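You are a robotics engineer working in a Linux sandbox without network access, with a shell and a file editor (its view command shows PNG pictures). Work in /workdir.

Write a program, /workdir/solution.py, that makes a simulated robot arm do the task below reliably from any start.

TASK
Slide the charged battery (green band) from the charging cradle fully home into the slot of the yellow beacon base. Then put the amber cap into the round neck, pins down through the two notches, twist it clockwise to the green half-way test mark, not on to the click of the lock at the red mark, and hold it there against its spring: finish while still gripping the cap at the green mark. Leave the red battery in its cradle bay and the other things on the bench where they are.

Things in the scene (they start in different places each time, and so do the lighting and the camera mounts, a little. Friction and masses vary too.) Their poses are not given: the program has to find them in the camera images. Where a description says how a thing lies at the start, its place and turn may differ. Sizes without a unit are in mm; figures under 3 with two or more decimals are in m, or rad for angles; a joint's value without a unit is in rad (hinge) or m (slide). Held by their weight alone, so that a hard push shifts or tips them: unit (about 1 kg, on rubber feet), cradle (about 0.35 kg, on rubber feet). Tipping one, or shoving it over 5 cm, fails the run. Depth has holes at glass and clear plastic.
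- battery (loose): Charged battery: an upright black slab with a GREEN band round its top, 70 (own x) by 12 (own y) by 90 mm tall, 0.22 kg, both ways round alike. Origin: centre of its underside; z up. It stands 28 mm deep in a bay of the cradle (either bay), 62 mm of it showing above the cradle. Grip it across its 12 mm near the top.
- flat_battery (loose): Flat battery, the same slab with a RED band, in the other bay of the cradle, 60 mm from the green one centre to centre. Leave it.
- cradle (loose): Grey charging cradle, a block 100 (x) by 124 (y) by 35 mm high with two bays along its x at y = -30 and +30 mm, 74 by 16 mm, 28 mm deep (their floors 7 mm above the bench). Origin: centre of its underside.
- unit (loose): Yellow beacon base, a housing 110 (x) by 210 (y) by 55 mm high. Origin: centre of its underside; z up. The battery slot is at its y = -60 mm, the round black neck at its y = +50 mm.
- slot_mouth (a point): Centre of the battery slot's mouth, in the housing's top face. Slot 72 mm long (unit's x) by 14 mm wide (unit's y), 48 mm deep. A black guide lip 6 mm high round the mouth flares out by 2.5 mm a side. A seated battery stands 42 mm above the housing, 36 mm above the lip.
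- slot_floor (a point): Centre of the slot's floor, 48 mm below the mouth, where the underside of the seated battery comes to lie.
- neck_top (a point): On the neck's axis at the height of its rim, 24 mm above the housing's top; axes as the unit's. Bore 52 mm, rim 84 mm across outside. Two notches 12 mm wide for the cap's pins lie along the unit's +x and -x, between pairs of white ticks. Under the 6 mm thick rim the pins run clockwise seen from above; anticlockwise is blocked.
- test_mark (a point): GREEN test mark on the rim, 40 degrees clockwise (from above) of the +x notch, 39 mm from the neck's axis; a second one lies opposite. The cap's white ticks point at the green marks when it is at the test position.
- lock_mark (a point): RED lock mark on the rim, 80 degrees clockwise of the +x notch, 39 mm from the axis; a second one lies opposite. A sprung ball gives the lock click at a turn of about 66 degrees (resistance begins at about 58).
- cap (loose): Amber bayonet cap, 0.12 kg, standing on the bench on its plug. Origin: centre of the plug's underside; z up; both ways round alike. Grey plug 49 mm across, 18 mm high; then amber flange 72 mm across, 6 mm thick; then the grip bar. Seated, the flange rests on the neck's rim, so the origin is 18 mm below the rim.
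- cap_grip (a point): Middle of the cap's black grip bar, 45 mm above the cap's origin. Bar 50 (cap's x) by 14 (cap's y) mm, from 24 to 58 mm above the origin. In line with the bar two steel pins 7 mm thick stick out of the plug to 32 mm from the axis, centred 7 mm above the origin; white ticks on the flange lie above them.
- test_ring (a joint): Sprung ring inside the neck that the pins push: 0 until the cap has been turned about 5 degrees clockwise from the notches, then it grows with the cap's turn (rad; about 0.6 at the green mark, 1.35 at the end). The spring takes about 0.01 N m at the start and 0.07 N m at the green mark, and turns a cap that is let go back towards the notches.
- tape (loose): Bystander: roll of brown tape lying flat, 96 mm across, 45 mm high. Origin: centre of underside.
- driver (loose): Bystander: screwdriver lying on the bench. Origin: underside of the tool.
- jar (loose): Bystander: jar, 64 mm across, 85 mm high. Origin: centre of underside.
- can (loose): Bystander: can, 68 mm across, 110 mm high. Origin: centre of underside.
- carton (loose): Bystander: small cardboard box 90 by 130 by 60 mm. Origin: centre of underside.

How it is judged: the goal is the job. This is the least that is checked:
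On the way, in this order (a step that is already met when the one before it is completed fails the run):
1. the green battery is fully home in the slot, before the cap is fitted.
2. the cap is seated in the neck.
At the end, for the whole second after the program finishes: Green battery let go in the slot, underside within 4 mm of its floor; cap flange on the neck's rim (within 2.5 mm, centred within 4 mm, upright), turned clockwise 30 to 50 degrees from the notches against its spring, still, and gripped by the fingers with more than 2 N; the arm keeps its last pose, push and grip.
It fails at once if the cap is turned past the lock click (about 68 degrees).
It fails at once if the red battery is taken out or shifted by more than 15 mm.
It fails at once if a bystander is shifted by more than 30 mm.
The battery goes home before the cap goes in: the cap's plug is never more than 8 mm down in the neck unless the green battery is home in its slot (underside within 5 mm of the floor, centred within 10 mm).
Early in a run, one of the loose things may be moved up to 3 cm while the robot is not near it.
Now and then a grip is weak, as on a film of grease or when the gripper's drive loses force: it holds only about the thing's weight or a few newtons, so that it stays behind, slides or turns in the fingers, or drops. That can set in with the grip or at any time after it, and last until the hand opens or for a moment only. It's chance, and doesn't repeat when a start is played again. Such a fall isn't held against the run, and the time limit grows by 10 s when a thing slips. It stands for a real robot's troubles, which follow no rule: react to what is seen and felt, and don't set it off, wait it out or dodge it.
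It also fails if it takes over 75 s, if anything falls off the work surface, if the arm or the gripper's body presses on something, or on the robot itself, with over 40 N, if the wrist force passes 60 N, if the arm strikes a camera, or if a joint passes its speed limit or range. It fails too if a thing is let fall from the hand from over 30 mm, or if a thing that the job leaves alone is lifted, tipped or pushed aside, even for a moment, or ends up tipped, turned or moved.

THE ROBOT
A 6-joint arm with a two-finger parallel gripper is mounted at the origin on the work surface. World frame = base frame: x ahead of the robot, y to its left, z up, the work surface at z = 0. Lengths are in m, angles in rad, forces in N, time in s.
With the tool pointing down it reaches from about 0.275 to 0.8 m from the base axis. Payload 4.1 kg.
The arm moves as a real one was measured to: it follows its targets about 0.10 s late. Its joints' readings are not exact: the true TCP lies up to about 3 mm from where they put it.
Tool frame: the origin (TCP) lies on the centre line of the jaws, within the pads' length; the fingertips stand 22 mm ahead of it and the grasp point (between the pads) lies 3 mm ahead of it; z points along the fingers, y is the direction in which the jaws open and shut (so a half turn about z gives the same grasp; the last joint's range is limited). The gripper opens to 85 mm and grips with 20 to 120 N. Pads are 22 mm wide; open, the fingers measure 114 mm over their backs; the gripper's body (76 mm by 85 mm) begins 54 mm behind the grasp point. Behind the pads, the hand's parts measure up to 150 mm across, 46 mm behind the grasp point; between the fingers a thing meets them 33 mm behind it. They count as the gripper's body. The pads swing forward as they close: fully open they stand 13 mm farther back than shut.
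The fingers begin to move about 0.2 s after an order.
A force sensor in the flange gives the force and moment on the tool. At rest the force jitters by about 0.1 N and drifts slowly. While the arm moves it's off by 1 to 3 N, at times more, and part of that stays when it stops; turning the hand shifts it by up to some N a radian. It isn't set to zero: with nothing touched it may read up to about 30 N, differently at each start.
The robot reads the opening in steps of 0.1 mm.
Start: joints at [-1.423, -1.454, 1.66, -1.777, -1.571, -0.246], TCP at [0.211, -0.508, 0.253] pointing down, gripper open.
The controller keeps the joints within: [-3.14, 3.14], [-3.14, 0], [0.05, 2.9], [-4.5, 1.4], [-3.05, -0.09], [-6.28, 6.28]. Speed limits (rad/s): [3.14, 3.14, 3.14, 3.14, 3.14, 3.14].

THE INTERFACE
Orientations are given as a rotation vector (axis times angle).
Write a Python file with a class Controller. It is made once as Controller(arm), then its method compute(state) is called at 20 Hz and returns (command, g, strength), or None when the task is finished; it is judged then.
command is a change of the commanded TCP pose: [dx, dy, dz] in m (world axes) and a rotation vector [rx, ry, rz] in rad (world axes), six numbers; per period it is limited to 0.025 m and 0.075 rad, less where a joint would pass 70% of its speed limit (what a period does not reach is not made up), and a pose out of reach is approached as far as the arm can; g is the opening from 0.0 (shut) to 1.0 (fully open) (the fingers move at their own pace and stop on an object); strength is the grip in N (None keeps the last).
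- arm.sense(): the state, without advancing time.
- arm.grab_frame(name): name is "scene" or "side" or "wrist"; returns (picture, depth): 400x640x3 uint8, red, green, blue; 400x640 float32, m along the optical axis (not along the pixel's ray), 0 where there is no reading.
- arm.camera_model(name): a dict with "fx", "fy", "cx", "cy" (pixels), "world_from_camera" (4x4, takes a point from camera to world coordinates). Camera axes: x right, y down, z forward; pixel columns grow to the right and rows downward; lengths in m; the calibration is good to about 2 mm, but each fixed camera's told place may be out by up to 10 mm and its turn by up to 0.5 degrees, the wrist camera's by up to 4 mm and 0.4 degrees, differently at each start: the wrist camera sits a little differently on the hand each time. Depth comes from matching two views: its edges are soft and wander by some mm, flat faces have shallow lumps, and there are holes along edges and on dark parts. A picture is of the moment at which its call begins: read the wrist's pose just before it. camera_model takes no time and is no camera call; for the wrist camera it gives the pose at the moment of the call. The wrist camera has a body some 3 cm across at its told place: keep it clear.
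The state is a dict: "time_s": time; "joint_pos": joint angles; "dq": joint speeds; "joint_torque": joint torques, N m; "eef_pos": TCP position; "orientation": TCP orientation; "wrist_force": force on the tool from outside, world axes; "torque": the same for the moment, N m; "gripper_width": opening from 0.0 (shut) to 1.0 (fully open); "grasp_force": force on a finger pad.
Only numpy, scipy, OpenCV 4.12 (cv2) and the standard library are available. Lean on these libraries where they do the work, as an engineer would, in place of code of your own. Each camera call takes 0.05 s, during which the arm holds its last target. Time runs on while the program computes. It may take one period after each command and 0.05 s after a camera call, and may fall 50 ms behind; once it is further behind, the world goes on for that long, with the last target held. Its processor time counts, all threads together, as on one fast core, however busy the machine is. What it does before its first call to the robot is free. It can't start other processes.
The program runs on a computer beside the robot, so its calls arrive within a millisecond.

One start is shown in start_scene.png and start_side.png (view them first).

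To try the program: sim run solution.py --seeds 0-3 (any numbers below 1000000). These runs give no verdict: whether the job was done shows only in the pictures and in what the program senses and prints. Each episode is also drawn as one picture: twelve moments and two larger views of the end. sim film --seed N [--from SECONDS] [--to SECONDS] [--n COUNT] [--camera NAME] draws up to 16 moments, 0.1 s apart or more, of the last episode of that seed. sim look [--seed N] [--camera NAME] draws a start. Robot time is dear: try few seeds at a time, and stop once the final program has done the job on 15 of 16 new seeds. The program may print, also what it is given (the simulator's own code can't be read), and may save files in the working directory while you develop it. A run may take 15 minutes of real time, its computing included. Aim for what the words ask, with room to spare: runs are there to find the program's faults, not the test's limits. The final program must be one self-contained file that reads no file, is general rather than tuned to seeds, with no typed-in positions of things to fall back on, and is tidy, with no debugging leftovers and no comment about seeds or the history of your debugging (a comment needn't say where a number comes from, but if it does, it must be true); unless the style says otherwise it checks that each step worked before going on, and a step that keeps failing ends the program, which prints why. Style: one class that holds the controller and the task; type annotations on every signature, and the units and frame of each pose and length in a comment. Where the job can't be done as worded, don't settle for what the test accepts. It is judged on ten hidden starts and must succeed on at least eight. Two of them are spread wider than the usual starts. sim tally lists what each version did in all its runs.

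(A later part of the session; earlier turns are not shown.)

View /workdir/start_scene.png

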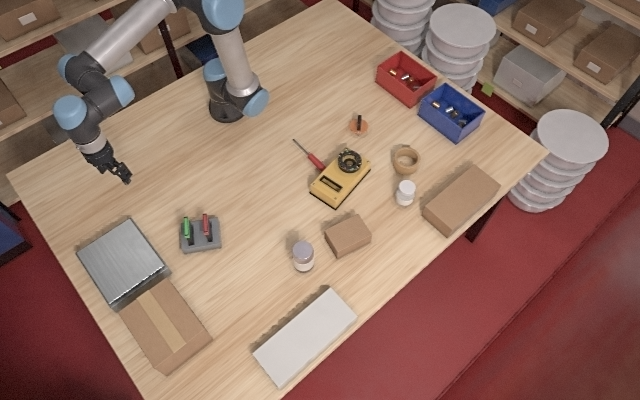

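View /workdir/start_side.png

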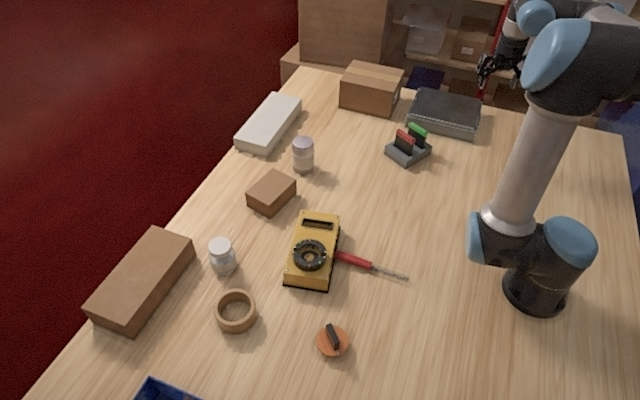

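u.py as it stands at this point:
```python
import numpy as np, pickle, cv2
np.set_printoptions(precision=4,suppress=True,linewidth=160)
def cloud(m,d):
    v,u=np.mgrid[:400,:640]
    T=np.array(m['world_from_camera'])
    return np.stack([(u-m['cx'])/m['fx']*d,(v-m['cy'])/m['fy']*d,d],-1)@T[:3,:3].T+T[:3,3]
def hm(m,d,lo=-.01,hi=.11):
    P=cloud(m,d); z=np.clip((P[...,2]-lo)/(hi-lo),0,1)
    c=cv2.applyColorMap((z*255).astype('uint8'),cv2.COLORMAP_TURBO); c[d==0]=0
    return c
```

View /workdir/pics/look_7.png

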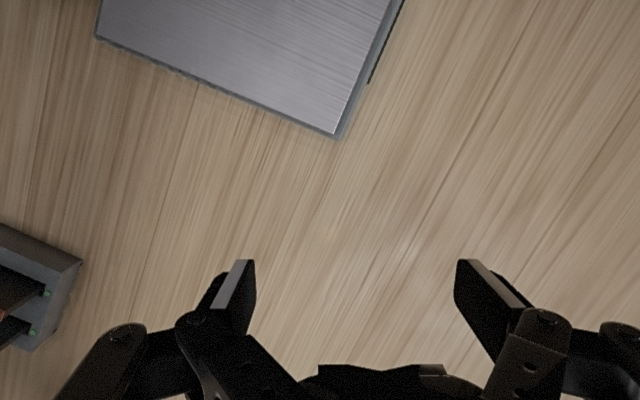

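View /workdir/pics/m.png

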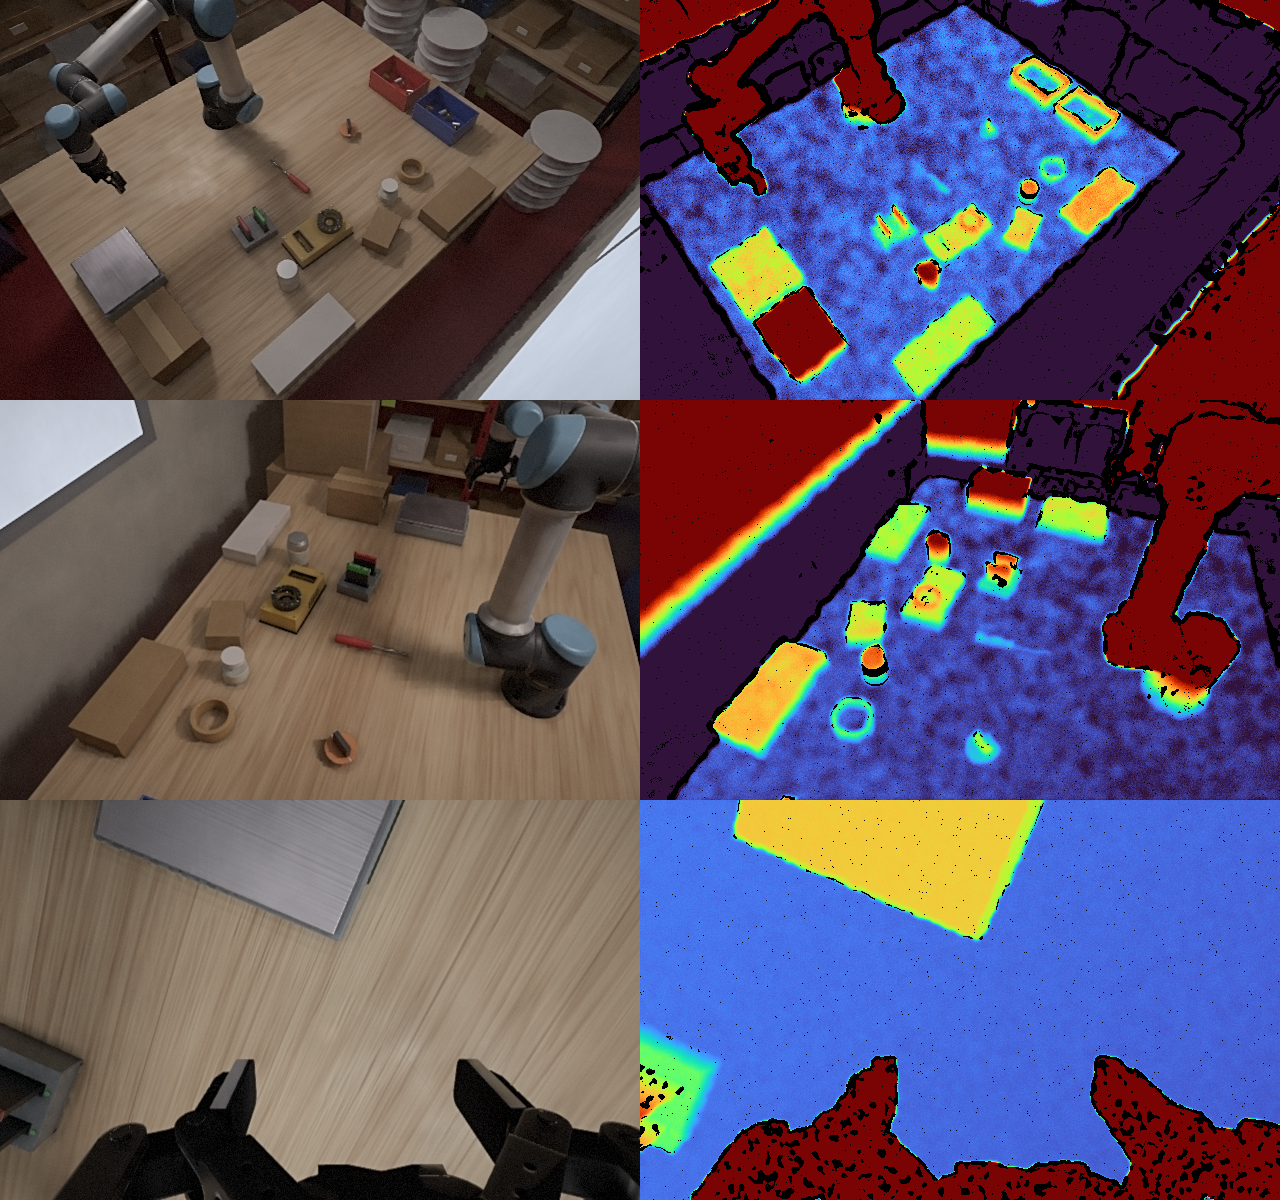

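```bash
cd /workdir; python3 -c "
from u import *
rows=[]
for i in range(1,7):
    I=cv2.imread(f'pics/look_{i}.png')[90:290,190:450]
    h=cv2.cvtColor(cv2.GaussianBlur(I,(3,3),0),cv2.COLOR_BGR2HSV)
    H=cv2.applyColorMap(np.clip(((h[...,0].astype(int)+10)%180)*6,0,255).astype('uint8'),cv2.COLORMAP_TURBO)
    S=cv2.applyColorMap(h[...,1],cv2.COLORMAP_TURBO)
    rows.append(np.hstack([I,H,S]))
cv2.imwrite('pics/m.png',np.vstack([np.hstack(rows[i:i+2]) for i in (0,2,4)]))
D=pickle.load(open('d/p0_0.pkl','rb'))
for n,pts in (('scene',[(345,133),(312,242),(260,214),(380,228),(412,180),(200,200)]),('side',[(330,755),(300,595),(358,568),(226,620),(210,735),(400,700)])):
    m,I,d=D[n];P=cloud(m,d);h=cv2.cvtColor(I,cv2.COLOR_RGB2HSV)
    for u,v in pts: v%=400; print(n,P[v,u],I[v,u],h[v,u])
"
```

View /workdir/pics/m.png

```text
scene [0.4138 0.2875 0.0241] [138  97  73] [ 11 120 138]
scene [ 0.6934 -0.1285  0.0693] [120 101  73] [ 18 100 120]
scene [ 0.5013 -0.1888  0.0693] [76 95 73] [56 59 95]
scene [0.802  0.0723 0.0639] [108  87  67] [ 15  97 108]
scene [0.7373 0.3067 0.0402] [77 56 38] [ 14 129  77]
scene [ 0.2762 -0.293  -0.0029] [141 120 101] [ 14  72 141]
side [0.4247 0.339  0.0207] [149 100  74] [ 10 128 149]
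side [ 0.6368 -0.0517  0.0744] [51 38 22] [ 17 145  51]
side [ 0.5085 -0.1938  0.0958] [52 83 46] [ 55 114  83]
side [0.7948 0.0914 0.0612] [115  89  65] [ 14 111 115]
side [0.6832 0.3897 0.0393] [87 60 37] [ 14 147  87]
side [ 0.3065  0.1382 -0.0034] [149 122  97] [ 14  89 149]
```

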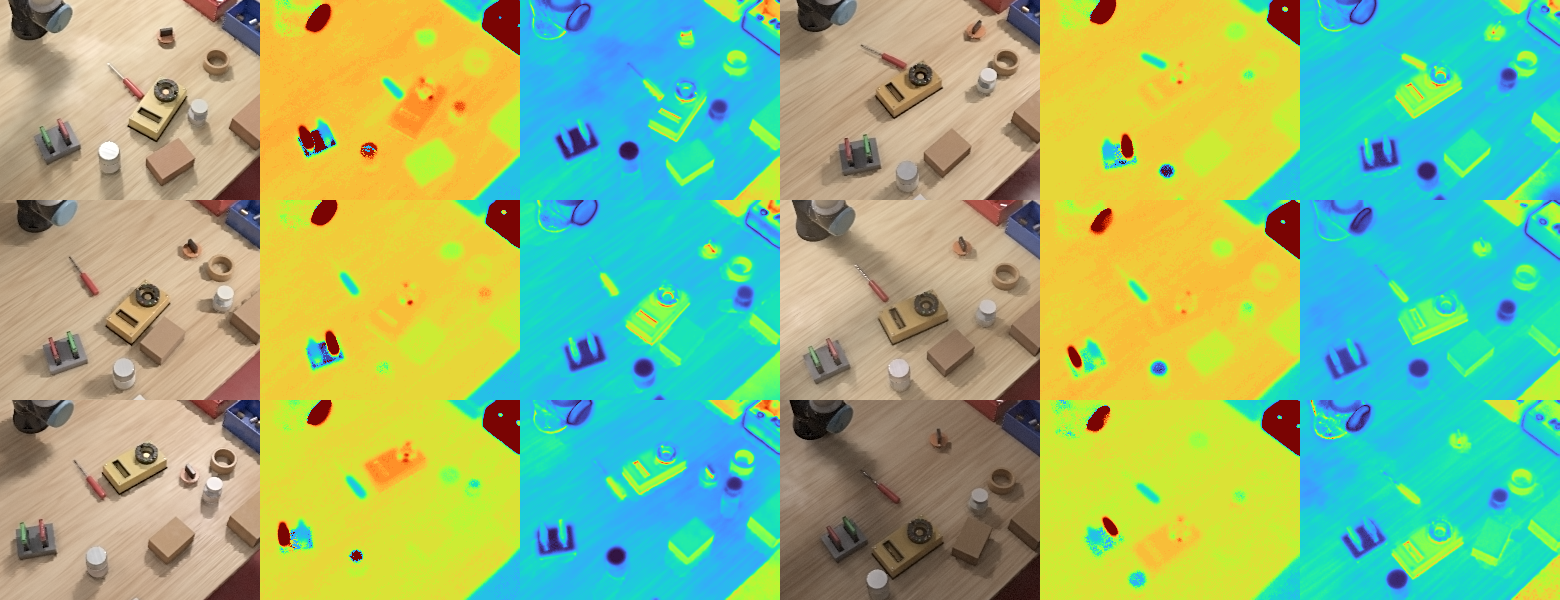

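```bash
cd /workdir; cat > probe1.py <<'E'
import numpy as np, pickle, time, os
from scipy.spatial.transform import Rotation as R
def down(y): return R.from_euler('z',y)*R.from_euler('x',np.pi)
class Controller:
    def __init__(s, arm): s.arm=arm; s.g=1.; s.gen=None; s.F=[]; s.log=[]
    def compute(s, st):
        s.st=st
        if s.gen is None:
            s.p=st['eef_pos'].copy(); s.r=R.from_rotvec(st['orientation']); s.gen=s.run()
        s.log.append((dict(st),s.p.copy(),s.r.as_rotvec()))
        try: p,r=next(s.gen)
        except StopIteration:
            pickle.dump((s.F,s.log),open('d/p1.pkl','wb')); return None
        c=np.r_[p-s.p,(r*s.r.inv()).as_rotvec()]; s.p,s.r=p,r
        return c,s.g,None
    def move(s,p,r):
        p=np.array(p);p0,r0=s.p,s.r; w=(r*r0.inv()).as_rotvec()
        T=max(np.linalg.norm(p-p0)/.4,np.linalg.norm(w)/1.2,.4)*1.57; n=int(T*20)+1
        for i in range(1,n+1):
            a=.5-.5*np.cos(np.pi*i/n); yield p0+a*(p-p0),R.from_rotvec(a*w)*r0
        for i in range(8): yield s.p,s.r
    def snap(s,n='wrist'):
        st=s.arm.sense();m=s.arm.camera_model(n); s.F.append((n,m)+tuple(s.arm.grab_frame(n))+(st,))
    def run(s):
        s.snap('scene');s.snap('side')
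        for x,y in ((.505,-.19),(.655,-.075),(.42,.32)):
            yield from s.move((x,y,.22),down(0)); s.snap()
            yield from s.move((x,y,.14),down(0)); s.snap()
            yield from s.move((x,y,.14),down(1.5)); s.snap()
            yield from s.move((x,y,.2),down(0))
        for g in (.5,.15,0):
            s.g=g
            for i in range(20): yield s.p,s.r
            s.snap()
E
sim run probe1.py --seeds 6; python3 -c "
from u import *
F,L=pickle.load(open('d/p1.pkl','rb'))
F=F[2:]
cv2.imwrite('pics/m.png',np.vstack([np.hstack([f[2][...,::-1] for f in F[i:i+3]]) for i in range(0,12,3)]))
cv2.imwrite('pics/m2.png',np.vstack([np.hstack([hm(f[1],f[3]) for f in F[i:i+3]]) for i in range(0,9,3)]))
for st,p,r in L[:110:2]+L[-60:-30]: print(round(st['time_s'],2),st['eef_pos']-p,st['wrist_force'],st['torque'],round(st['gripper_width'],3))
"
```

View /workdir/pics/m.png

View /workdir/pics/m2.png

```text
seed 6: ran (28.1 s)
  peaks (forces smoothed over 0.04 s; joint_speed as a share of its limit): {'wrist_N': 1.82, 'joint_speed': 0.37}
seed 6 drawn, picture: /workdir/pics/film_2_6.png
1 run
0.0 [0. 0. 0.] [-2.7091  7.7854  0.8136] [ 0.238   0.0976 -0.2358] 1.001
0.2 [-0.002  -0.0022  0.0002] [-3.8563  7.8191  0.7696] [ 0.2011  0.182  -0.2548] 1.001
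0.3 [-0.006  -0.0065  0.0006] [-3.7312  6.4647  1.049 ] [ 0.1667  0.1851 -0.2598] 1.001
0.4 [-0.0101 -0.0109  0.0011] [-3.5309  7.5389  0.5304] [ 0.1654  0.1743 -0.2702] 1.001
0.5 [-0.0138 -0.0151  0.0015] [-4.377   7.0937  1.4721] [ 0.1705  0.2215 -0.2471] 1.001
0.6 [-0.0171 -0.0187  0.0019] [-3.6779  7.5251  1.1929] [ 0.1574  0.2113 -0.2386] 1.001
0.7 [-0.0198 -0.0218  0.0023] [-4.4302  7.1942  1.4747] [ 0.1694  0.234  -0.2706] 1.001
0.8 [-0.0218 -0.0242  0.0025] [-5.7914  7.1726  2.0306] [ 0.2015  0.2013 -0.2963] 1.001
0.9 [-0.0232 -0.0258  0.0027] [-4.7891  7.4619  0.4487] [ 0.1951  0.2049 -0.3012] 1.001
1.0 [-0.0239 -0.0265  0.0028] [-5.8383  8.6941  1.2064] [ 0.2225  0.2049 -0.3412] 1.001
1.1 [-0.0238 -0.0265  0.0028] [-6.2093  7.8912  0.8943] [ 0.2396  0.239  -0.3406] 1.001
1.2 [-0.0229 -0.0256  0.0026] [-5.5225  8.162   2.5406] [ 0.2269  0.234  -0.3437] 1.001
1.3 [-0.0214 -0.0238  0.0025] [-4.8471  8.2225  0.9132] [ 0.2495  0.1686 -0.358 ] 1.001
1.4 [-0.0191 -0.0212  0.0023] [-7.2833  7.475   0.8847] [ 0.2463  0.1924 -0.3594] 1.001
1.5 [-0.0162 -0.018   0.0019] [-8.8198  6.7005  1.0447] [ 0.2574  0.2267 -0.3861] 1.001
1.6 [-0.0129 -0.0142  0.0015] [-8.3797  6.3821  1.7487] [ 0.2499  0.184  -0.3579] 1.001
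1.7 [-0.009  -0.0099  0.0011] [-7.8758  7.3919  0.3589] [ 0.2731  0.1802 -0.3657] 1.001
1.8 [-0.0049 -0.0053  0.0005] [-7.5553  7.6457  0.9164] [ 0.2707  0.1845 -0.3664] 1.001
1.9 [-0.0011 -0.0012  0.0001] [-7.899   7.5892  0.3733] [ 0.2708  0.198  -0.3774] 1.001
2.0 [-0.0001 -0.0001 -0.    ] [-7.8952  6.829   0.7544] [ 0.2046  0.2319 -0.372 ] 1.001
2.1 [ 0.  0. -0.] [-8.342   6.6814  0.8525] [ 0.1761  0.2404 -0.3827] 1.001
2.2 [ 0.  0. -0.] [-8.1615  6.8268  0.7804] [ 0.189   0.2524 -0.3866] 1.001
2.35 [ 0.     -0.      0.0011] [-8.0579  6.9534  0.9102] [ 0.1866  0.2625 -0.3755] 1.001
2.45 [ 0.0001 -0.0001  0.0075] [-8.176   6.8355  2.0017] [ 0.1833  0.2463 -0.376 ] 1.001
2.55 [ 0.0002 -0.0001  0.0138] [-7.8936  6.8064  2.8455] [ 0.1804  0.2569 -0.3798] 1.001
2.65 [ 0.0002 -0.0001  0.0172] [-7.8656  6.4617  2.6127] [ 0.175   0.2554 -0.3684] 1.001
2.75 [ 0.0002 -0.0001  0.0166] [-8.2201  6.1501  0.3853] [ 0.1791  0.2712 -0.3641] 1.001
2.85 [ 0.     -0.      0.0122] [-7.9353  6.8676  0.3142] [ 0.1744  0.2542 -0.3655] 1.001
2.95 [-0.0001  0.0001  0.0049] [-8.2398  6.9176 -0.6618] [ 0.1883  0.2385 -0.3657] 1.001
3.05 [-0.0001  0.0001  0.0006] [-7.6795  7.2399  0.7848] [ 0.1709  0.256  -0.3632] 1.001
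3.15 [-0.  0.  0.] [-7.7483  7.003   1.1931] [ 0.1821  0.2539 -0.3676] 1.001
3.25 [ 0.  0. -0.] [-7.5473  7.0333  1.1107] [ 0.1775  0.2423 -0.3637] 1.001
3.35 [ 0.  0. -0.] [-7.5005  6.8603  0.9582] [ 0.1888  0.2499 -0.3635] 1.001
3.5 [ 0. -0.  0.] [-7.3506  6.6818  1.2767] [ 0.156   0.2416 -0.3467] 1.001
3.6 [ 0.  0. -0.] [-7.589   6.5739  1.2558] [ 0.1751  0.2514 -0.3544] 1.001
3.7 [0. 0. 0.] [-8.5016  7.0298  0.7206] [ 0.1737  0.2703 -0.4015] 1.001
3.8 [ 0. -0. -0.] [-8.3627  6.6879  1.0008] [ 0.1747  0.273  -0.3638] 1.001
3.9 [0. 0. 0.] [-8.2441  6.9354  0.9949] [ 0.1793  0.2616 -0.3724] 1.001
4.0 [ 0. -0.  0.] [-8.9371  6.2157  1.4041] [ 0.1317  0.3055 -0.3877] 1.001
4.1 [ 0.  0. -0.] [-8.6643  5.451   1.122 ] [ 0.1423  0.2725 -0.3615] 1.001
4.2 [ 0.  0. -0.] [-7.9486  5.5961  1.1006] [ 0.1288  0.2703 -0.3264] 1.001
4.3 [ 0.  0. -0.] [-9.2804  5.12    1.6237] [ 0.0945  0.2645 -0.3237] 1.001
4.4 [0. 0. 0.] [-8.6979  5.2183  0.7949] [ 0.1034  0.2702 -0.3144] 1.001
4.5 [-0.  0. -0.] [-8.7909  3.0465  1.0325] [ 0.0626  0.2428 -0.302 ] 1.001
4.6 [ 0.  0. -0.] [-9.9971  2.5501  1.7307] [ 0.0367  0.2724 -0.3269] 1.001
4.7 [-0.  0. -0.] [-9.582   2.5467  1.3913] [ 0.0588  0.2665 -0.2858] 1.001
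4.8 [ 0. -0.  0.] [-8.763   2.5254  1.2793] [ 0.059   0.257  -0.2517] 1.001
4.9 [ 0. -0.  0.] [-9.1886  2.5955  0.794 ] [ 0.0264  0.2471 -0.2507] 1.001
5.0 [ 0.  0. -0.] [-9.0295  1.663   1.3553] [ 0.0122  0.2503 -0.2616] 1.001
5.1 [ 0. -0.  0.] [-8.0709  0.8158  0.8159] [ 0.0209  0.2166 -0.1983] 1.001
5.2 [-0. -0. -0.] [-8.8152  0.8149  1.2074] [ 0.0007  0.2079 -0.208 ] 1.001
5.3 [ 0. -0. -0.] [-8.7407  1.1335  1.1068] [ 0.0025  0.2255 -0.1981] 1.001
5.4 [0. 0. 0.] [-8.6745  1.1965  1.5861] [-0.0019  0.2099 -0.1846] 1.001
5.5 [0. 0. 0.] [-8.3433  1.1038  1.8758] [-0.0089  0.2026 -0.1684] 1.001
5.6 [ 0. -0. -0.] [-8.7031  0.8082  1.546 ] [-0.0157  0.2012 -0.1919] 1.001
23.7 [-0.  0. -0.] [-8.2815  6.3444  0.8137] [ 0.1716  0.2522 -0.3776] 1.001
23.75 [ 0. -0. -0.] [-8.2528  6.3581  0.8713] [ 0.1763  0.2695 -0.3655] 1.001
23.8 [ 0. -0. -0.] [-8.2864  6.4147  1.1117] [ 0.1731  0.2653 -0.3783] 1.001
23.85 [ 0.  0. -0.] [-8.2326  6.2016  1.1324] [ 0.1969  0.2619 -0.3825] 1.001
23.9 [0. 0. 0.] [-8.229   6.1901  0.9265] [ 0.1676  0.262  -0.3698] 0.935
23.95 [ 0.  0. -0.] [-8.3473  6.4645  0.9537] [ 0.161   0.2591 -0.3674] 0.857
24.0 [ 0.  0. -0.] [-8.3444  6.5371  0.7241] [ 0.177   0.275  -0.3754] 0.776
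24.05 [ 0.  0. -0.] [-8.2572  6.1371  0.7943] [ 0.1727  0.2423 -0.3664] 0.692
24.1 [ 0. -0. -0.] [-8.3547  6.3026  0.8997] [ 0.1702  0.2553 -0.3787] 0.604
24.15 [0. 0. 0.] [-8.4865  6.4653  0.6238] [ 0.1568  0.2515 -0.3677] 0.517
24.2 [ 0. -0. -0.] [-8.1381  6.3178  0.6981] [ 0.184   0.2495 -0.3702] 0.5
24.25 [ 0. -0. -0.] [-8.3252  6.306   0.8227] [ 0.1873  0.2698 -0.3734] 0.5
24.3 [ 0.  0. -0.] [-8.3018  6.019   0.8444] [ 0.1767  0.2432 -0.3791] 0.5
24.35 [ 0.  0. -0.] [-8.1815  6.387   0.7456] [ 0.1804  0.2608 -0.3731] 0.5
24.4 [ 0. -0.  0.] [-8.0203  6.3458  0.7918] [ 0.1767  0.2665 -0.3734] 0.5
24.45 [ 0.  0. -0.] [-8.3346  6.1929  0.6786] [ 0.161   0.27   -0.3716] 0.5
24.5 [0. 0. 0.] [-8.3779  6.1488  0.8146] [ 0.1628  0.2732 -0.3737] 0.5
24.55 [ 0. -0.  0.] [-8.4016  6.2769  0.7003] [ 0.1757  0.2571 -0.3704] 0.5
24.6 [ 0.  0. -0.] [-8.3935  6.158   0.6851] [ 0.1844  0.2618 -0.3597] 0.5
24.65 [ 0. -0. -0.] [-8.1675  6.226   0.8426] [ 0.1768  0.2606 -0.3625] 0.5
24.75 [ 0.  0. -0.] [-7.939   6.3846  0.8909] [ 0.1733  0.2539 -0.3668] 0.5
24.8 [ 0.  0. -0.] [-8.4597  6.2125  1.0155] [ 0.1683  0.2658 -0.3776] 0.5
24.85 [ 0. -0. -0.] [-8.2486  6.2487  0.5879] [ 0.1624  0.2691 -0.3834] 0.5
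24.9 [0. 0. 0.] [-8.3546  6.2054  0.8091] [ 0.1757  0.2665 -0.3538] 0.5
24.95 [0. 0. 0.] [-8.381   6.2449  0.8175] [ 0.18    0.2712 -0.3684] 0.43
25.0 [0. 0. 0.] [-8.2294  6.0086  0.715 ] [ 0.1605  0.257  -0.3708] 0.344
25.05 [-0. -0. -0.] [-8.188   6.4546  0.822 ] [ 0.1851  0.2535 -0.374 ] 0.257
25.1 [ 0. -0.  0.] [-7.8933  6.2413  0.7587] [ 0.1793  0.2646 -0.3706] 0.169
25.15 [ 0.  0. -0.] [-8.1645  6.2974  0.9917] [ 0.1708  0.2612 -0.3725] 0.15
25.2 [0. 0. 0.] [-8.2568  6.5327  1.02  ] [ 0.1744  0.2664 -0.3682] 0.15
```

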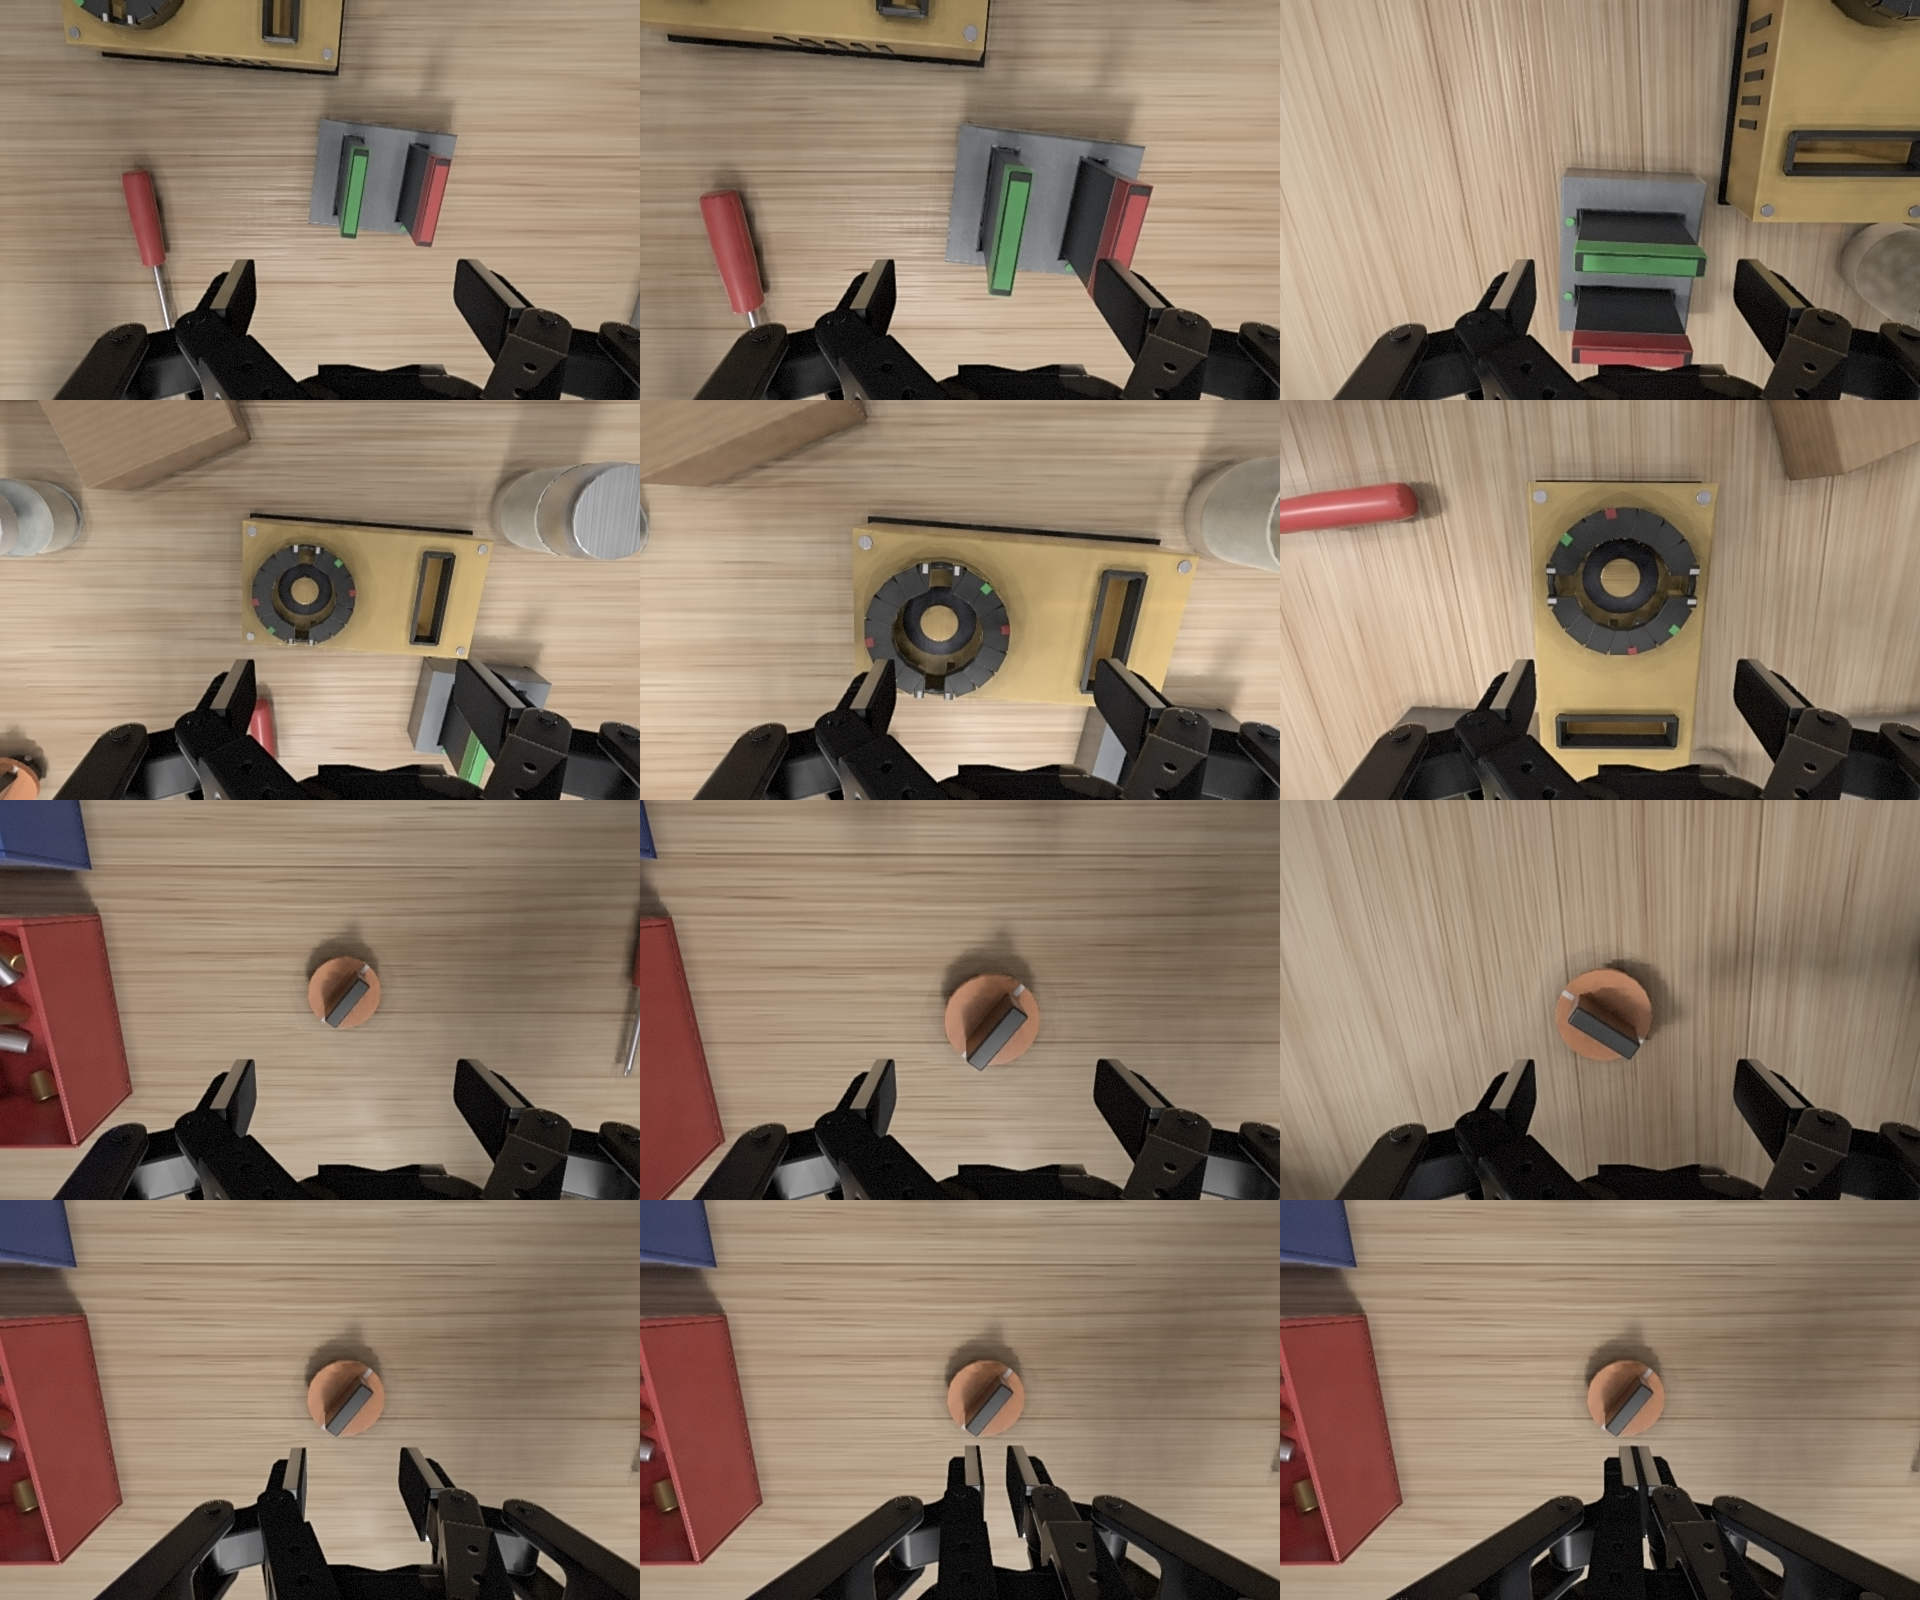

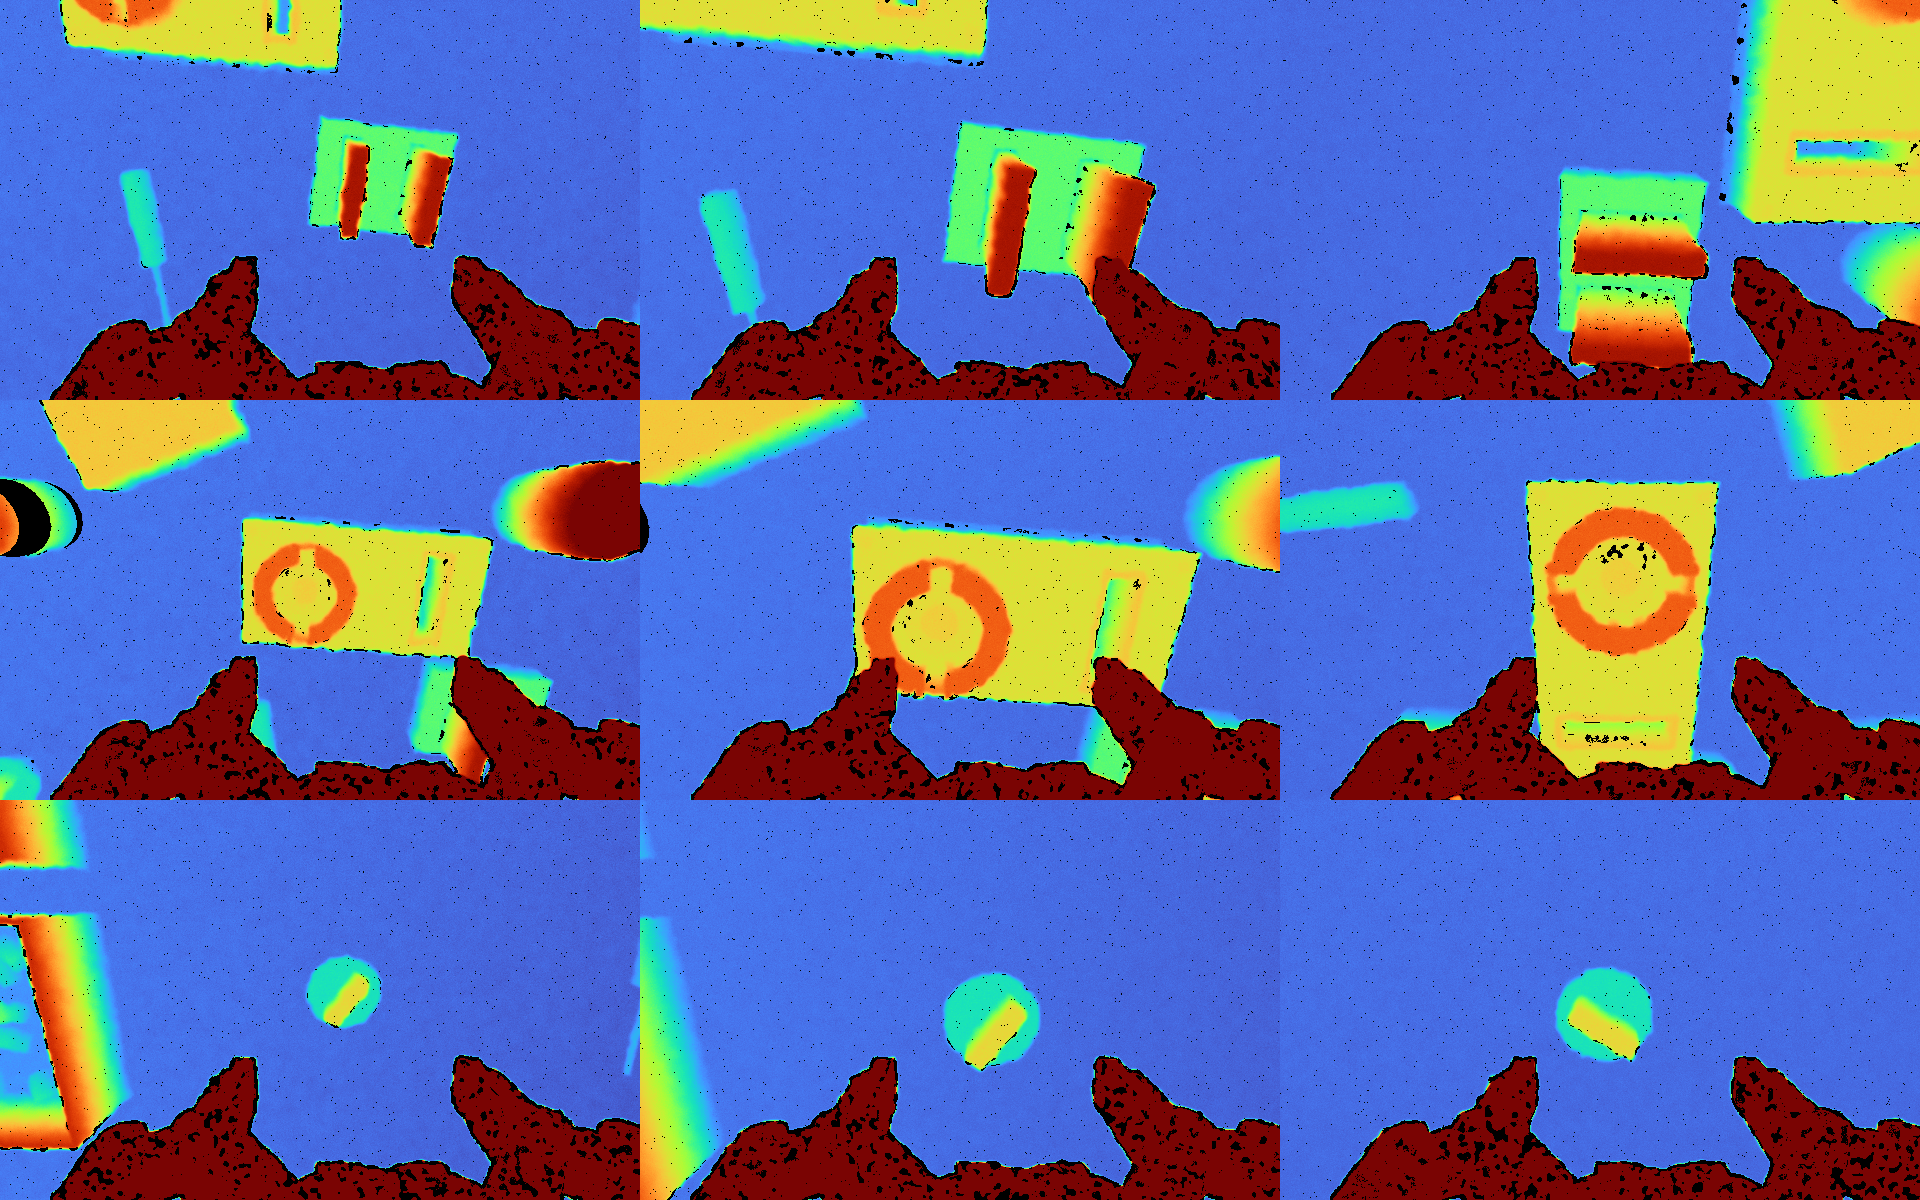

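```bash
cd /workdir; cat >> u.py <<'E'
def ortho(m,I,c,z,half=.06,res=.0002,yaw=0):
    a=np.arange(-half,half,res); Y,X=np.meshgrid(-a,-a)
    cs,sn=np.cos(yaw),np.sin(yaw)
    P=np.stack([c[0]+cs*X-sn*Y,c[1]+sn*X+cs*Y,np.full_like(X,z)],-1)
    T=np.array(m['world_from_camera']);Q=(P-T[:3,3])@T[:3,:3]
    return cv2.remap(I,(Q[...,0]/Q[...,2]*m['fx']+m['cx']).astype('f4'),(Q[...,1]/Q[...,2]*m['fy']+m['cy']).astype('f4'),cv2.INTER_CUBIC)
E
python3 -c "
from u import *
F,L=pickle.load(open('d/p1.pkl','rb'))
for f in F:
    P=cloud(f[1],f[3]); k=(abs(P[...,2])<.012)&(f[3]>0); Q=P[k]; c=f[1]['world_from_camera'][:3,3]
    A=np.c_[Q[:,:2]-c[:2],np.ones(len(Q))]; w=np.ones(len(Q),bool)
    for i in range(4):
        s=np.linalg.lstsq(A[w],Q[w,2],rcond=None)[0]; r=Q[:,2]-A@s; w=abs(r)<2.5*r[w].std()
    print(f[0],s,r[w].std(), [np.round(np.median((P[...,2]-(P[...,:2]-c[:2])@s[:2]-s[2])[abs(P[...,2]-h-s[2])<.003]),4) for h in (.024,.035,.055,.079,.097)])
F=F[2:]
o=lambda i,c,z:ortho(F[i][1],F[i][2],c,z)[...,::-1]
cv2.imwrite('pics/m.png',np.vstack([np.hstack([o(1,(.505,-.2),.1),o(4,(.655,-.025),.082),o(5,(.655,-.025),.082)]),np.hstack([o(3,(.65,-.135),.064),o(7,(.42,.32),.027),o(7,(.42,.32),.061)])]))
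"
```

View /workdir/pics/m.png

```text
scene [0.0027 0.0011 0.0043] 0.004363826573585809 [np.float64(0.0248), np.float64(0.036), np.float64(0.0562), np.float64(0.0788), np.float64(0.0989)]
side [ 0.0065 -0.0005 -0.0032] 0.002724221406882494 [np.float64(0.0211), np.float64(0.0319), np.float64(0.0518), np.float64(0.0737), np.float64(0.0918)]
wrist [0.0041 0.0031 0.0057] 0.0007377362733111821 [np.float64(0.0243), np.float64(0.0354), np.float64(0.0555), np.float64(0.0793), np.float64(0.0978)]
wrist [0.0041 0.0032 0.0059] 0.0006620331279792161 [np.float64(0.0242), np.float64(0.0354), np.float64(0.0554), np.float64(0.0794), np.float64(0.0979)]
wrist [ 0.0021 -0.0005  0.0055] 0.0006654012579164015 [np.float64(0.0239), np.float64(0.0352), np.float64(0.0554), np.float64(0.079), np.float64(0.0978)]
wrist [0.004  0.0043 0.0062] 0.0007487445946660253 [np.float64(0.0242), np.float64(0.0353), np.float64(0.0556), np.float64(0.0794), np.float64(0.098)]
wrist [0.004  0.0043 0.0063] 0.0006669440352208013 [np.float64(0.0243), np.float64(0.0353), np.float64(0.0555), np.float64(0.0795), np.float64(0.0977)]
wrist [0.0019 0.001  0.006 ] 0.0006639175874538814 [np.float64(0.0244), np.float64(0.035), np.float64(0.0556), np.float64(0.0795), np.float64(0.096)]
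wrist [0.0017 0.007  0.0056] 0.0007401178319295015 [np.float64(0.0235), np.float64(0.0336), np.float64(0.0545), np.float64(0.0777), np.float64(0.0974)]
wrist [0.0016 0.0071 0.0057] 0.000665424765651728 [np.float64(0.024), np.float64(0.0339), np.float64(0.0555), np.float64(0.0763), np.float64(0.0967)]
wrist [-0.0005  0.0036  0.0057] 0.0006608045758998765 [np.float64(0.0242), np.float64(0.0356), np.float64(0.0574), np.float64(0.0792), np.float64(0.0977)]
wrist [0.0016 0.0071 0.0056] 0.0007186173507676558 [np.float64(0.0238), np.float64(0.0337), np.float64(0.0544), np.float64(0.0777), np.float64(0.0962)]
wrist [0.0016 0.007  0.0056] 0.0007194164283724856 [np.float64(0.0238), np.float64(0.0337), np.float64(0.0543), np.float64(0.0778), np.float64(0.0986)]
wrist [0.0017 0.0071 0.0056] 0.0007204919254768001 [np.float64(0.0238), np.float64(0.0337), np.float64(0.0544), np.float64(0.0776), np.float64(0.0996)]
```

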